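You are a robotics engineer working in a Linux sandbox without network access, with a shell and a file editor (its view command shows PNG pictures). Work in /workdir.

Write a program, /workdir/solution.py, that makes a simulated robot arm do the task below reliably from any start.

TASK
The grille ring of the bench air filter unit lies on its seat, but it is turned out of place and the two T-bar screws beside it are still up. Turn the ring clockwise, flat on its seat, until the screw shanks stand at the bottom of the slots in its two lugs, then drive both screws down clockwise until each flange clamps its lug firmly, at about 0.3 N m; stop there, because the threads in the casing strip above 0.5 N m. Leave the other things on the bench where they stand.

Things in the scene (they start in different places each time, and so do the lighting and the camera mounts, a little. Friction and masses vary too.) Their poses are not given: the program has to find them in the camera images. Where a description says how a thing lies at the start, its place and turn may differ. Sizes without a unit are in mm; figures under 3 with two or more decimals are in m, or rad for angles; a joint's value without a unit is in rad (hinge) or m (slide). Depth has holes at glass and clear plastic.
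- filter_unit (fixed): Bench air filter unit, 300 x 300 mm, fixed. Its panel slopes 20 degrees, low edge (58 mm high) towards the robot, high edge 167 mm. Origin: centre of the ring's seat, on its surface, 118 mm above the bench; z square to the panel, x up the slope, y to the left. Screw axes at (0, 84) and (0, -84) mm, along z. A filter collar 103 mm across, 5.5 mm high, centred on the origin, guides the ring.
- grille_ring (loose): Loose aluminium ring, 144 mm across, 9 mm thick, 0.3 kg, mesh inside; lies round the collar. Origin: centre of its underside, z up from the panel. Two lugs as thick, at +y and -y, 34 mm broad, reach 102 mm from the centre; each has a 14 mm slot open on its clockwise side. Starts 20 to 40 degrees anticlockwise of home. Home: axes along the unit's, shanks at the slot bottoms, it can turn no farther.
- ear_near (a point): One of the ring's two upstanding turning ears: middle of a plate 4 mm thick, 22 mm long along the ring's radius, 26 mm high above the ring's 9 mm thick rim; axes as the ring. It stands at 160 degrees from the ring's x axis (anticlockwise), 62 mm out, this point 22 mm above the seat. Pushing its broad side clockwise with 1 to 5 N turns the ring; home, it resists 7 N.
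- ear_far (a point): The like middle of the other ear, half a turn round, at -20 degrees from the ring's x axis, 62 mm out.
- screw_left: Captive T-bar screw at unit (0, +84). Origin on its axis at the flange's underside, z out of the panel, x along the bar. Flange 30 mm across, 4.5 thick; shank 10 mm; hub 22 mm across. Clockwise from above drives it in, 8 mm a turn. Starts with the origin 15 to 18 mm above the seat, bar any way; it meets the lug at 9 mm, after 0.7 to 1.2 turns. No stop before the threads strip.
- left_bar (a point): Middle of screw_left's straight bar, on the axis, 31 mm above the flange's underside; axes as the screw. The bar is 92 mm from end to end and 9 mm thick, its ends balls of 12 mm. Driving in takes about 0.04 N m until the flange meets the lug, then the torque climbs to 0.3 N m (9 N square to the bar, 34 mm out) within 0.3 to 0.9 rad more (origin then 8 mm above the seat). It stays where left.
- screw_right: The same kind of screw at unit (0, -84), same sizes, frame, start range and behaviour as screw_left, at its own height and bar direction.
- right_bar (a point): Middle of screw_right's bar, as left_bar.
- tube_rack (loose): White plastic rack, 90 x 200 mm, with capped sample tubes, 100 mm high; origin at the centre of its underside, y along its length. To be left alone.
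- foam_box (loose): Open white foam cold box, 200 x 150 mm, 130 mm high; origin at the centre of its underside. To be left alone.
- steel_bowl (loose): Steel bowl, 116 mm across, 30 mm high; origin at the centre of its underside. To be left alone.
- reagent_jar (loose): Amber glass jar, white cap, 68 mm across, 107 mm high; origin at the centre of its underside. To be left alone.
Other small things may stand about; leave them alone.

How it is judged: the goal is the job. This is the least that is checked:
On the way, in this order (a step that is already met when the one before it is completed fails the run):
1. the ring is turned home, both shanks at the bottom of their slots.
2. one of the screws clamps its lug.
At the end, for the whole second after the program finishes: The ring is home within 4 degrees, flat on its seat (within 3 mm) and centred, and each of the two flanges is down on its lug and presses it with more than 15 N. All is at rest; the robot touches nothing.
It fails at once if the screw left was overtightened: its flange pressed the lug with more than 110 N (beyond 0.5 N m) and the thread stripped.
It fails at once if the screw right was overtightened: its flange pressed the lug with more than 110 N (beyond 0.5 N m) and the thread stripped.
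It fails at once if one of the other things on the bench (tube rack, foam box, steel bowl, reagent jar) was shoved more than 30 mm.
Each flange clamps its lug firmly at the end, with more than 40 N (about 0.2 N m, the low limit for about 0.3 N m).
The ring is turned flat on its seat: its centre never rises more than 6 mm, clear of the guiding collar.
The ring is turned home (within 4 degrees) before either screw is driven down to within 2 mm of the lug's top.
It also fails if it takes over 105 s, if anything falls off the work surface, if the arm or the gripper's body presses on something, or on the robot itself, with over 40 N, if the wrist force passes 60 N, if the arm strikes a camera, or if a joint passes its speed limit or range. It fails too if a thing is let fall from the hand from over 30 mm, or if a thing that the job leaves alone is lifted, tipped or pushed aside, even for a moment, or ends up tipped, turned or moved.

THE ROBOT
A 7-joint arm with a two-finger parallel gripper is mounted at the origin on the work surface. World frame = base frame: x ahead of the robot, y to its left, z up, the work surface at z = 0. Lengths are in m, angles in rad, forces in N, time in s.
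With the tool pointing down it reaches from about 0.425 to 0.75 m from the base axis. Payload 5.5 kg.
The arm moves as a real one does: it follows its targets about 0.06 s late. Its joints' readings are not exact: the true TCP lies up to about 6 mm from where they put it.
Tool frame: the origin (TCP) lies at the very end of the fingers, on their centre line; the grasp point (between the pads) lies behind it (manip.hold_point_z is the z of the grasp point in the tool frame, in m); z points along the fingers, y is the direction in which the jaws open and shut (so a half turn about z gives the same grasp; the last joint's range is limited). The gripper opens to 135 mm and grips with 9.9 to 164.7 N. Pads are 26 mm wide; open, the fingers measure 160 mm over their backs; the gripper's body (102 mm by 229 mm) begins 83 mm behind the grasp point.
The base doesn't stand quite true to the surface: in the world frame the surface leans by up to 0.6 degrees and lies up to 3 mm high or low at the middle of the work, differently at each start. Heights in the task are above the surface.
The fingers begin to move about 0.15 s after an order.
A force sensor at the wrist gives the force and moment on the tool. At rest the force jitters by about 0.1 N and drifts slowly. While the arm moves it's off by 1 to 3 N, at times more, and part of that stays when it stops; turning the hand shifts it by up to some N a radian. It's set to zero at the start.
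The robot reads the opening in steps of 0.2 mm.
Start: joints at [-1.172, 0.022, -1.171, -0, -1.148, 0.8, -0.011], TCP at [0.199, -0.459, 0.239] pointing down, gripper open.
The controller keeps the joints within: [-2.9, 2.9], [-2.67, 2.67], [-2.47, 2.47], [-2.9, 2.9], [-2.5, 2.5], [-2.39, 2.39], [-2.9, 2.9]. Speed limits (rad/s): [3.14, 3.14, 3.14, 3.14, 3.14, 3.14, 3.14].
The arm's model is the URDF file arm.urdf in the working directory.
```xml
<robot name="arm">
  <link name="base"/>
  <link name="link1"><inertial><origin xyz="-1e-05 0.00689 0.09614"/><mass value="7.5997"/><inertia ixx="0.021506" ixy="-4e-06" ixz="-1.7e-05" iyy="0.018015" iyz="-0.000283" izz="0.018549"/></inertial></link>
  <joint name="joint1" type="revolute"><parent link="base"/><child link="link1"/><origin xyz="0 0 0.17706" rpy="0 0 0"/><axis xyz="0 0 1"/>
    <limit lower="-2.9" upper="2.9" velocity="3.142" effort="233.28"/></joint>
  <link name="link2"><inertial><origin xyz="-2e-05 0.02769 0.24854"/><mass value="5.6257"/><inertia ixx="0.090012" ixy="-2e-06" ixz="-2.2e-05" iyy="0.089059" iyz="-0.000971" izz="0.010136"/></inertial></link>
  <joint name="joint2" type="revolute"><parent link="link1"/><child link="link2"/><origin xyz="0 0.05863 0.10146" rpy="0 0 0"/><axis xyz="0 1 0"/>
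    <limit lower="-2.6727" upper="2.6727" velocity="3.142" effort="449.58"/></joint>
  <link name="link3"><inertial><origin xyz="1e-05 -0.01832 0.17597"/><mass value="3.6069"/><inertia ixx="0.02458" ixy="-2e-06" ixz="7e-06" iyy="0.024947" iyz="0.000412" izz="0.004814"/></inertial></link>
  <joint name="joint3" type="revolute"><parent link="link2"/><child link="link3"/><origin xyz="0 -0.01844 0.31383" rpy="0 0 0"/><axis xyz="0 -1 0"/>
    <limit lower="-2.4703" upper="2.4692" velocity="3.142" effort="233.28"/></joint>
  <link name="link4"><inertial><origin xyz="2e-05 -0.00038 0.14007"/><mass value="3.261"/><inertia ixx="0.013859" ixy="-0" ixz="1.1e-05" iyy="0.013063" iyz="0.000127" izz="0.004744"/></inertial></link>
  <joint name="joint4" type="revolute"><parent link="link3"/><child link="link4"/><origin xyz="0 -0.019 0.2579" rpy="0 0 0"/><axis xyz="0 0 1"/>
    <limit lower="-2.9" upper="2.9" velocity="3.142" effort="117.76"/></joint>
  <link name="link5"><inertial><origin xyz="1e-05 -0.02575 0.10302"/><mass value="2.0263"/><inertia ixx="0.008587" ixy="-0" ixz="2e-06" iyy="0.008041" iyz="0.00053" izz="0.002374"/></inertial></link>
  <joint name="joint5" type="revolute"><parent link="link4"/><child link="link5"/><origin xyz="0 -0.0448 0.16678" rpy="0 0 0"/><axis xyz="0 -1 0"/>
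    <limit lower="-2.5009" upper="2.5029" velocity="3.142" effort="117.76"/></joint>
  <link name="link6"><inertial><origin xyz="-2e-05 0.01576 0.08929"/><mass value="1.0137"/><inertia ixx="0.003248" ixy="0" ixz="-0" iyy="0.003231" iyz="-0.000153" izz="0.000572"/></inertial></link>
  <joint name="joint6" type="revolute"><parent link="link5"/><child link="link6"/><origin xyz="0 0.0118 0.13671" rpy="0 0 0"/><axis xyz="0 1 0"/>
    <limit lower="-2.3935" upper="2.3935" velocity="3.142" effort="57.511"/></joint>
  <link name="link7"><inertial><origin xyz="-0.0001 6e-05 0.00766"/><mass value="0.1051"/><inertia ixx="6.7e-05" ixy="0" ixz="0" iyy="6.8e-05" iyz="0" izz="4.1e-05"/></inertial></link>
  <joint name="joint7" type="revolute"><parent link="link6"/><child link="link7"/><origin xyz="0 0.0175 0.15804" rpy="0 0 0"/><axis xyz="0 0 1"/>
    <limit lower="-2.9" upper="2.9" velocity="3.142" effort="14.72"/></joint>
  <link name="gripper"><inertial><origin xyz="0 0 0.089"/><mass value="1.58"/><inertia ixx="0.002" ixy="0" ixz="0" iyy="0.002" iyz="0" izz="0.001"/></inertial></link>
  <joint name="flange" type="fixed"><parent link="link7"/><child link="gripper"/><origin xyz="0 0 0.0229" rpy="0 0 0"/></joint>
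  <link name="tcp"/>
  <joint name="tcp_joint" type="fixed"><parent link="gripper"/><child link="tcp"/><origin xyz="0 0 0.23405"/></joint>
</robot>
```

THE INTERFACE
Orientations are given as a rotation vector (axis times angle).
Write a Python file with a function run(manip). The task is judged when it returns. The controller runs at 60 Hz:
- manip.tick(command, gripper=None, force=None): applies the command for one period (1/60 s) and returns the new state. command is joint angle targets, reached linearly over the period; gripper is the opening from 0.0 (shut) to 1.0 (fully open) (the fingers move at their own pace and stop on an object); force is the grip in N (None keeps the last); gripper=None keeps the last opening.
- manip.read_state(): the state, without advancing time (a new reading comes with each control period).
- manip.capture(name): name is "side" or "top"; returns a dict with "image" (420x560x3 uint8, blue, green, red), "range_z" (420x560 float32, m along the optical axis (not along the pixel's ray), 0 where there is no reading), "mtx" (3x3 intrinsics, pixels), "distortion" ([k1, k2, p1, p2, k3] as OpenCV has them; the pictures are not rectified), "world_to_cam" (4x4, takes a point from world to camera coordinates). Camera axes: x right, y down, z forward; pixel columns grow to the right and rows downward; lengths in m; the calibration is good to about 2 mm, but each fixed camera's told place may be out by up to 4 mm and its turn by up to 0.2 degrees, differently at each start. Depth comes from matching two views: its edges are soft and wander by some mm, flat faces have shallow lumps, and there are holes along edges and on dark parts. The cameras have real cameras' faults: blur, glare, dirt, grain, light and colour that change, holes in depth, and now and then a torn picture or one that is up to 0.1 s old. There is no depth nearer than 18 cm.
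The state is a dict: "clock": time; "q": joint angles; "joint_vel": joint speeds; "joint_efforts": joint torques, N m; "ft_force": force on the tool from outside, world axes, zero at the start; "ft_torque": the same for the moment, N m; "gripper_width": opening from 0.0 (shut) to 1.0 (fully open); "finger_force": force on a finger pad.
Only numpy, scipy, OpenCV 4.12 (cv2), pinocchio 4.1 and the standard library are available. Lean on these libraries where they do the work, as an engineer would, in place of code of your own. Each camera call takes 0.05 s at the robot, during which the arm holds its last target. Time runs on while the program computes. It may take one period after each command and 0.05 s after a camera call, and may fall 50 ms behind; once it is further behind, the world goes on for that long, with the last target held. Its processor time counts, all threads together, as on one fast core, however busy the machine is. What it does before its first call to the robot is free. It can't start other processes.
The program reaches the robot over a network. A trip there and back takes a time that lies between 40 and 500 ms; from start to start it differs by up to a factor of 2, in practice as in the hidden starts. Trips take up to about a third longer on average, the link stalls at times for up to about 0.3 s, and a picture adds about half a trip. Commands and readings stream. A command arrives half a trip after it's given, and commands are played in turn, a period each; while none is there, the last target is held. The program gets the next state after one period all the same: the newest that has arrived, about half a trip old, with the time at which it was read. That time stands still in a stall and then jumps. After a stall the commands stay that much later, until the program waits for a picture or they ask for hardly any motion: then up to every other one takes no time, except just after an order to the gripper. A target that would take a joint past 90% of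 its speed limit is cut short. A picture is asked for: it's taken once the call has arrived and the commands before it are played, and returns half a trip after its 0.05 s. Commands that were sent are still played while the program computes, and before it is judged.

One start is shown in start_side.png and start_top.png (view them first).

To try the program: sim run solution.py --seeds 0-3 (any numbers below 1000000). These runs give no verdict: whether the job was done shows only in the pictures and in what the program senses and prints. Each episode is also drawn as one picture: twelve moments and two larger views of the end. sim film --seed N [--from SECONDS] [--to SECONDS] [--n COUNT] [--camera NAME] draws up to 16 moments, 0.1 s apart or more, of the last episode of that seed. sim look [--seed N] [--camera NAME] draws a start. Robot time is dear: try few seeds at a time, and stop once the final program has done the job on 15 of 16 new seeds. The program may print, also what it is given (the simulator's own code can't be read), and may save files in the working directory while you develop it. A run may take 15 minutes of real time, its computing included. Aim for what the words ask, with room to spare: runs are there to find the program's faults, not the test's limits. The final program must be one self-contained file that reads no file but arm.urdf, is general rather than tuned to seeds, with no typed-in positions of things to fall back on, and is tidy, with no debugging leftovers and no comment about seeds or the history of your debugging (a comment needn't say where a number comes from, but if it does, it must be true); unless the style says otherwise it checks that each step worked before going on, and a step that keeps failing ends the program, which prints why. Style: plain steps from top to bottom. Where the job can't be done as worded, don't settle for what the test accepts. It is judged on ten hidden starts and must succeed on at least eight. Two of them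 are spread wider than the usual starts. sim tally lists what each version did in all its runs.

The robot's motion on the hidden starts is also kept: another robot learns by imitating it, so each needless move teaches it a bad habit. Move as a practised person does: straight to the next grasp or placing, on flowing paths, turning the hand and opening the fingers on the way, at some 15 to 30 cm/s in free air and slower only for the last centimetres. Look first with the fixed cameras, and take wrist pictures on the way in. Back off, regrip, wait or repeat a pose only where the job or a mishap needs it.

View /workdir/start_side.png

View /workdir/start_top.png

```bash
cd /workdir; ls -la; sim --help; cat arm.urdf | head -50; nproc
```

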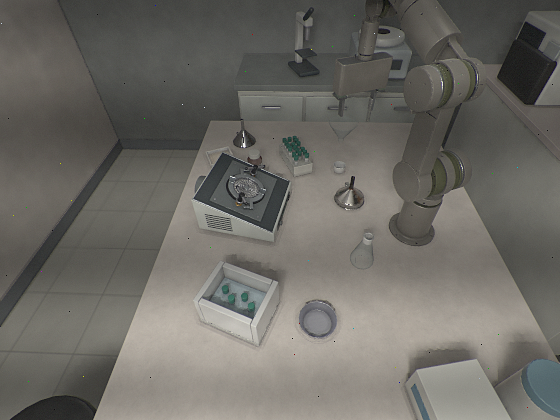

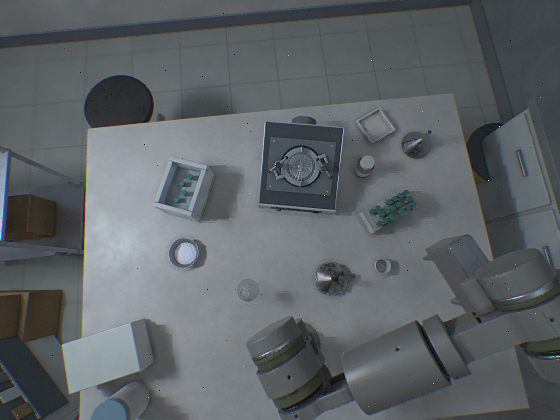

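```text
total 668
drwxr-xr-x  3 agent agent   4096 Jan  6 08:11 .
drwxr-xr-x 23 root  root    4096 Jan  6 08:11 ..
-rw-r--r--  1 agent agent   3487 Jan  1  1970 arm.urdf
drwxr-xr-x  2 agent agent   4096 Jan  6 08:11 pics
-rw-r--r--  1 agent agent 338019 Jan  1  1970 start_side.png
-rw-r--r--  1 agent agent 326501 Jan  1  1970 start_top.png
usage: sim [-h] {run,look,film,tally} ...

positional arguments:
  {run,look,film,tally}

options:
  -h, --help            show this help message and exit
<robot name="arm">
  <link name="base"/>
  <link name="link1"><inertial><origin xyz="-1e-05 0.00689 0.09614"/><mass value="7.5997"/><inertia ixx="0.021506" ixy="-4e-06" ixz="-1.7e-05" iyy="0.018015" iyz="-0.000283" izz="0.018549"/></inertial></link>
  <joint name="joint1" type="revolute"><parent link="base"/><child link="link1"/><origin xyz="0 0 0.17706" rpy="0 0 0"/><axis xyz="0 0 1"/>
    <limit lower="-2.9" upper="2.9" velocity="3.142" effort="233.28"/></joint>
  <link name="link2"><inertial><origin xyz="-2e-05 0.02769 0.24854"/><mass value="5.6257"/><inertia ixx="0.090012" ixy="-2e-06" ixz="-2.2e-05" iyy="0.089059" iyz="-0.000971" izz="0.010136"/></inertial></link>
  <joint name="joint2" type="revolute"><parent link="link1"/><child link="link2"/><origin xyz="0 0.05863 0.10146" rpy="0 0 0"/><axis xyz="0 1 0"/>
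    <limit lower="-2.6727" upper="2.6727" velocity="3.142" effort="449.58"/></joint>
  <link name="link3"><inertial><origin xyz="1e-05 -0.01832 0.17597"/><mass value="3.6069"/><inertia ixx="0.02458" ixy="-2e-06" ixz="7e-06" iyy="0.024947" iyz="0.000412" izz="0.004814"/></inertial></link>
  <joint name="joint3" type="revolute"><parent link="link2"/><child link="link3"/><origin xyz="0 -0.01844 0.31383" rpy="0 0 0"/><axis xyz="0 -1 0"/>
    <limit lower="-2.4703" upper="2.4692" velocity="3.142" effort="233.28"/></joint>
  <link name="link4"><inertial><origin xyz="2e-05 -0.00038 0.14007"/><mass value="3.261"/><inertia ixx="0.013859" ixy="-0" ixz="1.1e-05" iyy="0.013063" iyz="0.000127" izz="0.004744"/></inertial></link>
  <joint name="joint4" type="revolute"><parent link="link3"/><child link="link4"/><origin xyz="0 -0.019 0.2579" rpy="0 0 0"/><axis xyz="0 0 1"/>
    <limit lower="-2.9" upper="2.9" velocity="3.142" effort="117.76"/></joint>
  <link name="link5"><inertial><origin xyz="1e-05 -0.02575 0.10302"/><mass value="2.0263"/><inertia ixx="0.008587" ixy="-0" ixz="2e-06" iyy="0.008041" iyz="0.00053" izz="0.002374"/></inertial></link>
  <joint name="joint5" type="revolute"><parent link="link4"/><child link="link5"/><origin xyz="0 -0.0448 0.16678" rpy="0 0 0"/><axis xyz="0 -1 0"/>
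    <limit lower="-2.5009" upper="2.5029" velocity="3.142" effort="117.76"/></joint>
  <link name="link6"><inertial><origin xyz="-2e-05 0.01576 0.08929"/><mass value="1.0137"/><inertia ixx="0.003248" ixy="0" ixz="-0" iyy="0.003231" iyz="-0.000153" izz="0.000572"/></inertial></link>
  <joint name="joint6" type="revolute"><parent link="link5"/><child link="link6"/><origin xyz="0 0.0118 0.13671" rpy="0 0 0"/><axis xyz="0 1 0"/>
    <limit lower="-2.3935" upper="2.3935" velocity="3.142" effort="57.511"/></joint>
  <link name="link7"><inertial><origin xyz="-0.0001 6e-05 0.00766"/><mass value="0.1051"/><inertia ixx="6.7e-05" ixy="0" ixz="0" iyy="6.8e-05" iyz="0" izz="4.1e-05"/></inertial></link>
  <joint name="joint7" type="revolute"><parent link="link6"/><child link="link7"/><origin xyz="0 0.0175 0.15804" rpy="0 0 0"/><axis xyz="0 0 1"/>
    <limit lower="-2.9" upper="2.9" velocity="3.142" effort="14.72"/></joint>
  <link name="gripper"><inertial><origin xyz="0 0 0.089"/><mass value="1.58"/><inertia ixx="0.002" ixy="0" ixz="0" iyy="0.002" iyz="0" izz="0.001"/></inertial></link>
  <joint name="flange" type="fixed"><parent link="link7"/><child link="gripper"/><origin xyz="0 0 0.0229" rpy="0 0 0"/></joint>
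  <link name="tcp"/>
  <joint name="tcp_joint" type="fixed"><parent link="gripper"/><child link="tcp"/><origin xyz="0 0 0.23405"/></joint>
</robot>4
```

```bash
cd /workdir; for c in run look film tally; do sim $c --help; done; ls pics; python3 -c "
import cv2
for n,b in (('top',(245,105,355,225)),('side',(185,140,305,250))):
    im=cv2.imread(f'start_{n}.png'); print(im.shape)
    cv2.imwrite(f'/tmp/z_{n}.png',cv2.resize(im[b[1]:b[3],b[0]:b[2]],None,fx=8,fy=8,interpolation=cv2.INTER_CUBIC))
"; python3 -c "import matplotlib; print(matplotlib.__version__)"
```

View /tmp/z_top.png

View /tmp/z_side.png

```text
usage: sim run [-h] [--seeds SEEDS] [--film] program

positional arguments:
  program

options:
  -h, --help     show this help message and exit
  --seeds SEEDS
  --film
usage: sim look [-h] [--seed SEED] [--camera CAMERA]

options:
  -h, --help       show this help message and exit
  --seed SEED
  --camera CAMERA
usage: sim film [-h] [--seed SEED] [--from START] [--to STOP] [--n N]
                [--camera CAMERA]

options:
  -h, --help       show this help message and exit
  --seed SEED
  --from START
  --to STOP
  --n N
  --camera CAMERA
usage: sim tally [-h] [program]

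positional arguments:
  program

options:
  -h, --help  show this help message and exit
(420, 560, 3)
(420, 560, 3)
Traceback (most recent call last):
  File "<string>", line 1, in <module>
    import matplotlib; print(matplotlib.__version__)
    ^^^^^^^^^^^^^^^^^
ModuleNotFoundError: No module named 'matplotlib'
```

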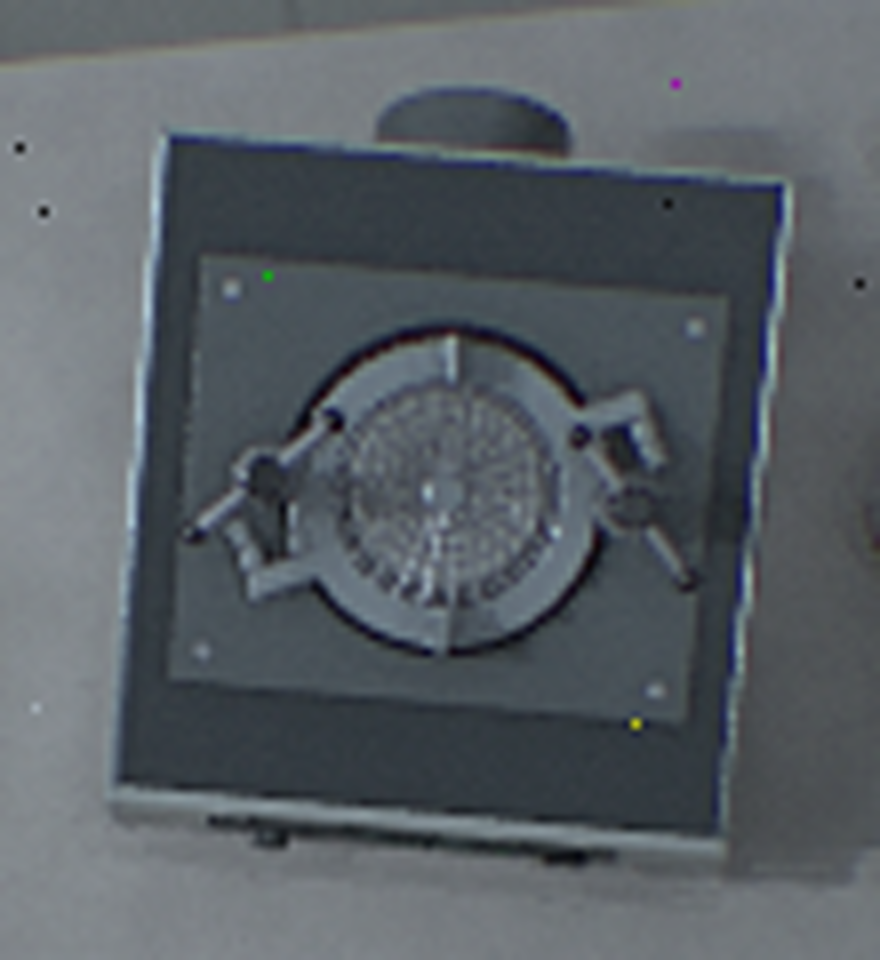

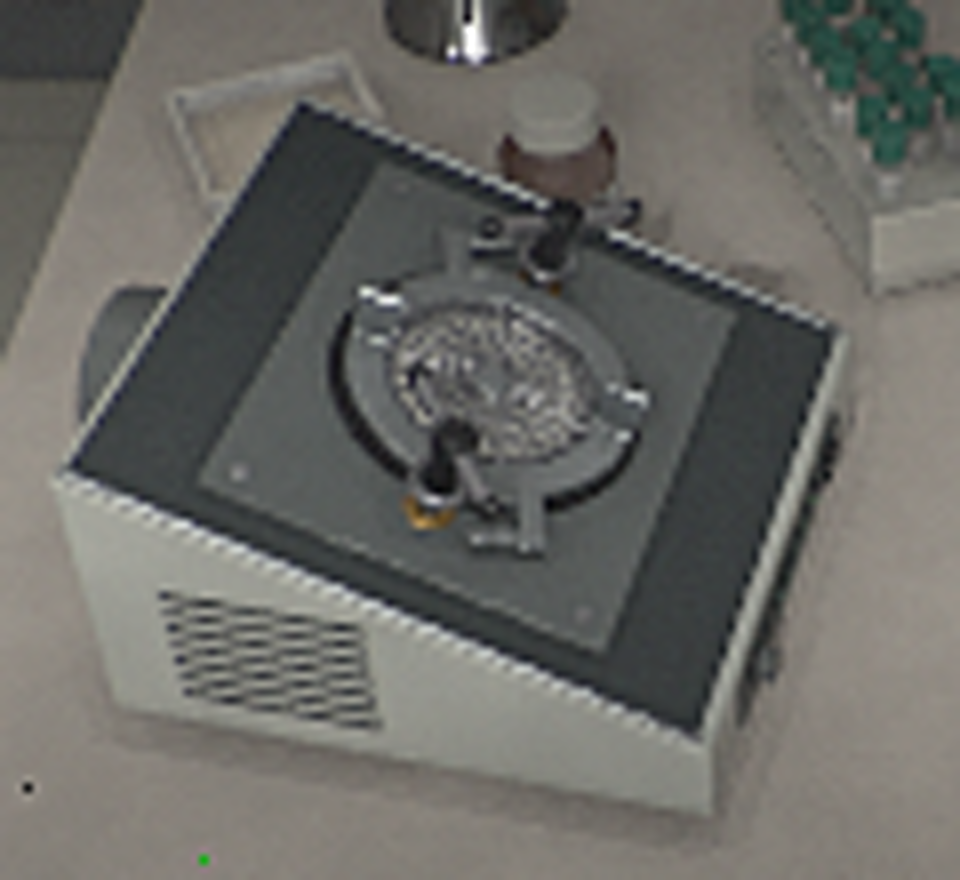

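```bash
cd /workdir; mkdir -p data; cat > cap.py <<'E'
import numpy as np, pickle, os, time
def run(manip):
    s=manip.read_state(); print(s, manip.hold_point_z, [a for a in dir(manip) if not a.startswith('_')])
    out={'top':[],'side':[]}
    for i in range(3):
        for n in ('top','side'):
            out[n].append(manip.capture(n)); print(n,manip.read_state()['clock'])
    k=int(time.time()*1000)%10**9
    pickle.dump(out,open(f'/workdir/data/c{k}.pkl','wb')); print('saved',k)
E
time sim run cap.py --seeds 0-5; ls data pics
```

```text
seed 0: ran (2.88 s)
  peaks (forces smoothed over 0.04 s; joint_speed as a share of its limit): {'wrist_N': 0.04, 'joint_speed': 0.0}
  printed:
    {'clock': 0.0, 'q': array([-1.17240163e+00,  2.29756441e-02, -1.17156742e+00,  7.59426502e-05,
           -1.14815645e+00,  8.00198707e-01, -1.13943959e-02]), 'joint_vel': array([-1.89615172e-03, -7.22449382e-04, -1.53419196e-03, -1.15875705e-04,
            1.07512716e-03,  3.22760819e-03,  3.88672869e-05]), 'joint_efforts': array([-1.13497599e-01, -5.23437749e+01,  3.96432563e+01, -2.23102587e+00,
            4.19639527e+00, -9.13301193e-02,  7.58067489e-03]), 'ft_force': array([0., 0., 0.]), 'ft_torque': array([-0.00195474, -0.0012644 , -0.00294024]), 'finger_force': 0.0, 'gripper_width': 1.000547499260136} -0.0115 ['IKError', 'capture', 'hold_point_z', 'read_state', 'tick']
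    top 0.1833
    side 0.4667
    top 0.7167
    side 0.9833
    top 1.25
    side 1.5
    saved 223102403
seed 1: ran (2.58 s)
  peaks (forces smoothed over 0.04 s; joint_speed as a share of its limit): {'wrist_N': 0.03, 'joint_speed': 0.0}
  printed:
    {'clock': 0.0, 'q': array([-1.17240326e+00,  2.29792953e-02, -1.17157290e+00,  6.79550059e-05,
           -1.14815416e+00,  8.00207448e-01, -1.14015118e-02]), 'joint_vel': array([-0.00148278, -0.00012341,  0.00188228,  0.00132137,  0.00140764,
            0.00184445,  0.00072086]), 'joint_efforts': array([ 3.08527758e-01, -4.02490891e+01,  3.96590856e+01, -2.09562006e+00,
            5.89041130e+00, -7.49206169e-02,  7.15328068e-03]), 'ft_force': array([0., 0., 0.]), 'ft_torque': array([ 0.00290145, -0.00663839,  0.00196404]), 'finger_force': 0.0, 'gripper_width': 1.000547499260136} -0.0115 ['IKError', 'capture', 'hold_point_z', 'read_state', 'tick']
    top 0.15
    side 0.375
    top 0.6
    side 0.8
    top 1.0083
    side 1.2333
    saved 223101933
seed 2: ran (3.23 s)
  peaks (forces smoothed over 0.04 s; joint_speed as a share of its limit): {'wrist_N': 0.06, 'joint_speed': 0.0}
  printed:
    {'clock': 0.0, 'q': array([-1.17239176e+00,  2.29790469e-02, -1.17157027e+00,  7.69449103e-05,
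           -1.14815982e+00,  8.00211423e-01, -1.13993663e-02]), 'joint_vel': array([ 0.00107199,  0.00067706,  0.00143856, -0.001395  ,  0.00041872,
            0.00028602,  0.00030131]), 'joint_efforts': array([-2.10167326e-01, -4.00983779e+01,  3.96320036e+01, -2.26070085e+00,
            4.20355133e+00, -9.12835041e-02, -1.10180714e-03]), 'ft_force': array([0., 0., 0.]), 'ft_torque': array([ 0.00073072,  0.00381222, -0.00207628]), 'finger_force': 0.0, 'gripper_width': 1.000547499260136} -0.0115 ['IKError', 'capture', 'hold_point_z', 'read_state', 'tick']
    top 0.2583
    side 0.5667
    top 0.9167
    side 1.225
    top 1.5333
    side 1.85
    saved 223102515
seed 3: ran (2.99 s)
  peaks (forces smoothed over 0.04 s; joint_speed as a share of its limit): {'wrist_N': 0.03, 'joint_speed': 0.0}
  printed:
    {'clock': 0.0, 'q': array([-1.17239254e+00,  2.29796922e-02, -1.17157477e+00,  7.91673481e-05,
           -1.14814686e+00,  8.00204047e-01, -1.13980585e-02]), 'joint_vel': array([ 2.29079433e-04,  1.00952681e-03, -4.53651495e-04, -8.11919397e-04,
           -2.46506391e-04, -1.55782157e-03,  9.60730538e-05]), 'joint_efforts': array([-4.10821823e-01, -4.04536880e+01,  3.96717341e+01, -1.82518623e+00,
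            4.13970355e+00, -5.02260218e-02,  9.26751625e-03]), 'ft_force': array([0., 0., 0.]), 'ft_torque': array([-0.00193104, -0.0026845 , -0.00410507]), 'finger_force': 0.0, 'gripper_width': 1.000547499260136} -0.0115 ['IKError', 'capture', 'hold_point_z', 'read_state', 'tick']
    top 0.2
    side 0.5
    top 0.7667
    side 1.05
    top 1.3167
    side 1.6167
    saved 223102468
seed 4: ran (2.52 s)
  peaks (forces smoothed over 0.04 s; joint_speed as a share of its limit): {'wrist_N': 0.03, 'joint_speed': 0.0}
  printed:
    {'clock': 0.0, 'q': array([-1.17240169e+00,  2.29798029e-02, -1.17157236e+00,  7.48217187e-05,
           -1.14815224e+00,  8.00204495e-01, -1.14059085e-02]), 'joint_vel': array([-0.00065931, -0.00067547, -0.00054291,  0.0003904 ,  0.00065404,
           -0.00034376, -0.00019668]), 'joint_efforts': array([ 2.49550834e-01, -5.26074504e+01,  3.96613659e+01, -2.12868890e+00,
            4.15253720e+00, -5.37917942e-02, -3.35844234e-03]), 'ft_force': array([0., 0., 0.]), 'ft_torque': array([ 0.00762482, -0.00547646,  0.00818818]), 'finger_force': 0.0, 'gripper_width': 1.000547499260136} -0.0115 ['IKError', 'capture', 'hold_point_z', 'read_state', 'tick']
    top 0.1583
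    side 0.3417
    top 0.5417
    side 0.75
    top 0.95
    side 1.1667
    saved 223107945
seed 5: ran (3.2 s)
  peaks (forces smoothed over 0.04 s; joint_speed as a share of its limit): {'wrist_N': 0.05, 'joint_speed': 0.0}
  printed:
    {'clock': 0.0, 'q': array([-1.17239547e+00,  2.29745910e-02, -1.17157218e+00,  6.97807583e-05,
           -1.14815557e+00,  8.00202783e-01, -1.14073920e-02]), 'joint_vel': array([-7.85517037e-04, -1.69656527e-03,  4.19804313e-04,  4.75654387e-05,
            6.74733071e-04, -2.61090032e-03, -9.42203686e-04]), 'joint_efforts': array([-1.71300630e-01, -5.21884528e+01,  3.96290470e+01, -2.25464252e+00,
            4.21895507e+00, -1.07569768e-01,  1.09259320e-02]), 'ft_force': array([0., 0., 0.]), 'ft_torque': array([-0.00064438,  0.00172481,  0.0027649 ]), 'finger_force': 0.0, 'gripper_width': 1.000547499260136} -0.0115 ['IKError', 'capture', 'hold_point_z', 'read_state', 'tick']
    top 0.425
    side 0.7
    top 0.9833
    side 1.2333
    top 1.5417
    side 1.8
    saved 223108696
6 run
data:
c223101933.pkl
c223102403.pkl
c223102468.pkl
c223102515.pkl
c223107945.pkl
c223108696.pkl

pics:

real	0m14.071s
user	0m0.021s
sys	0m0.008s
```

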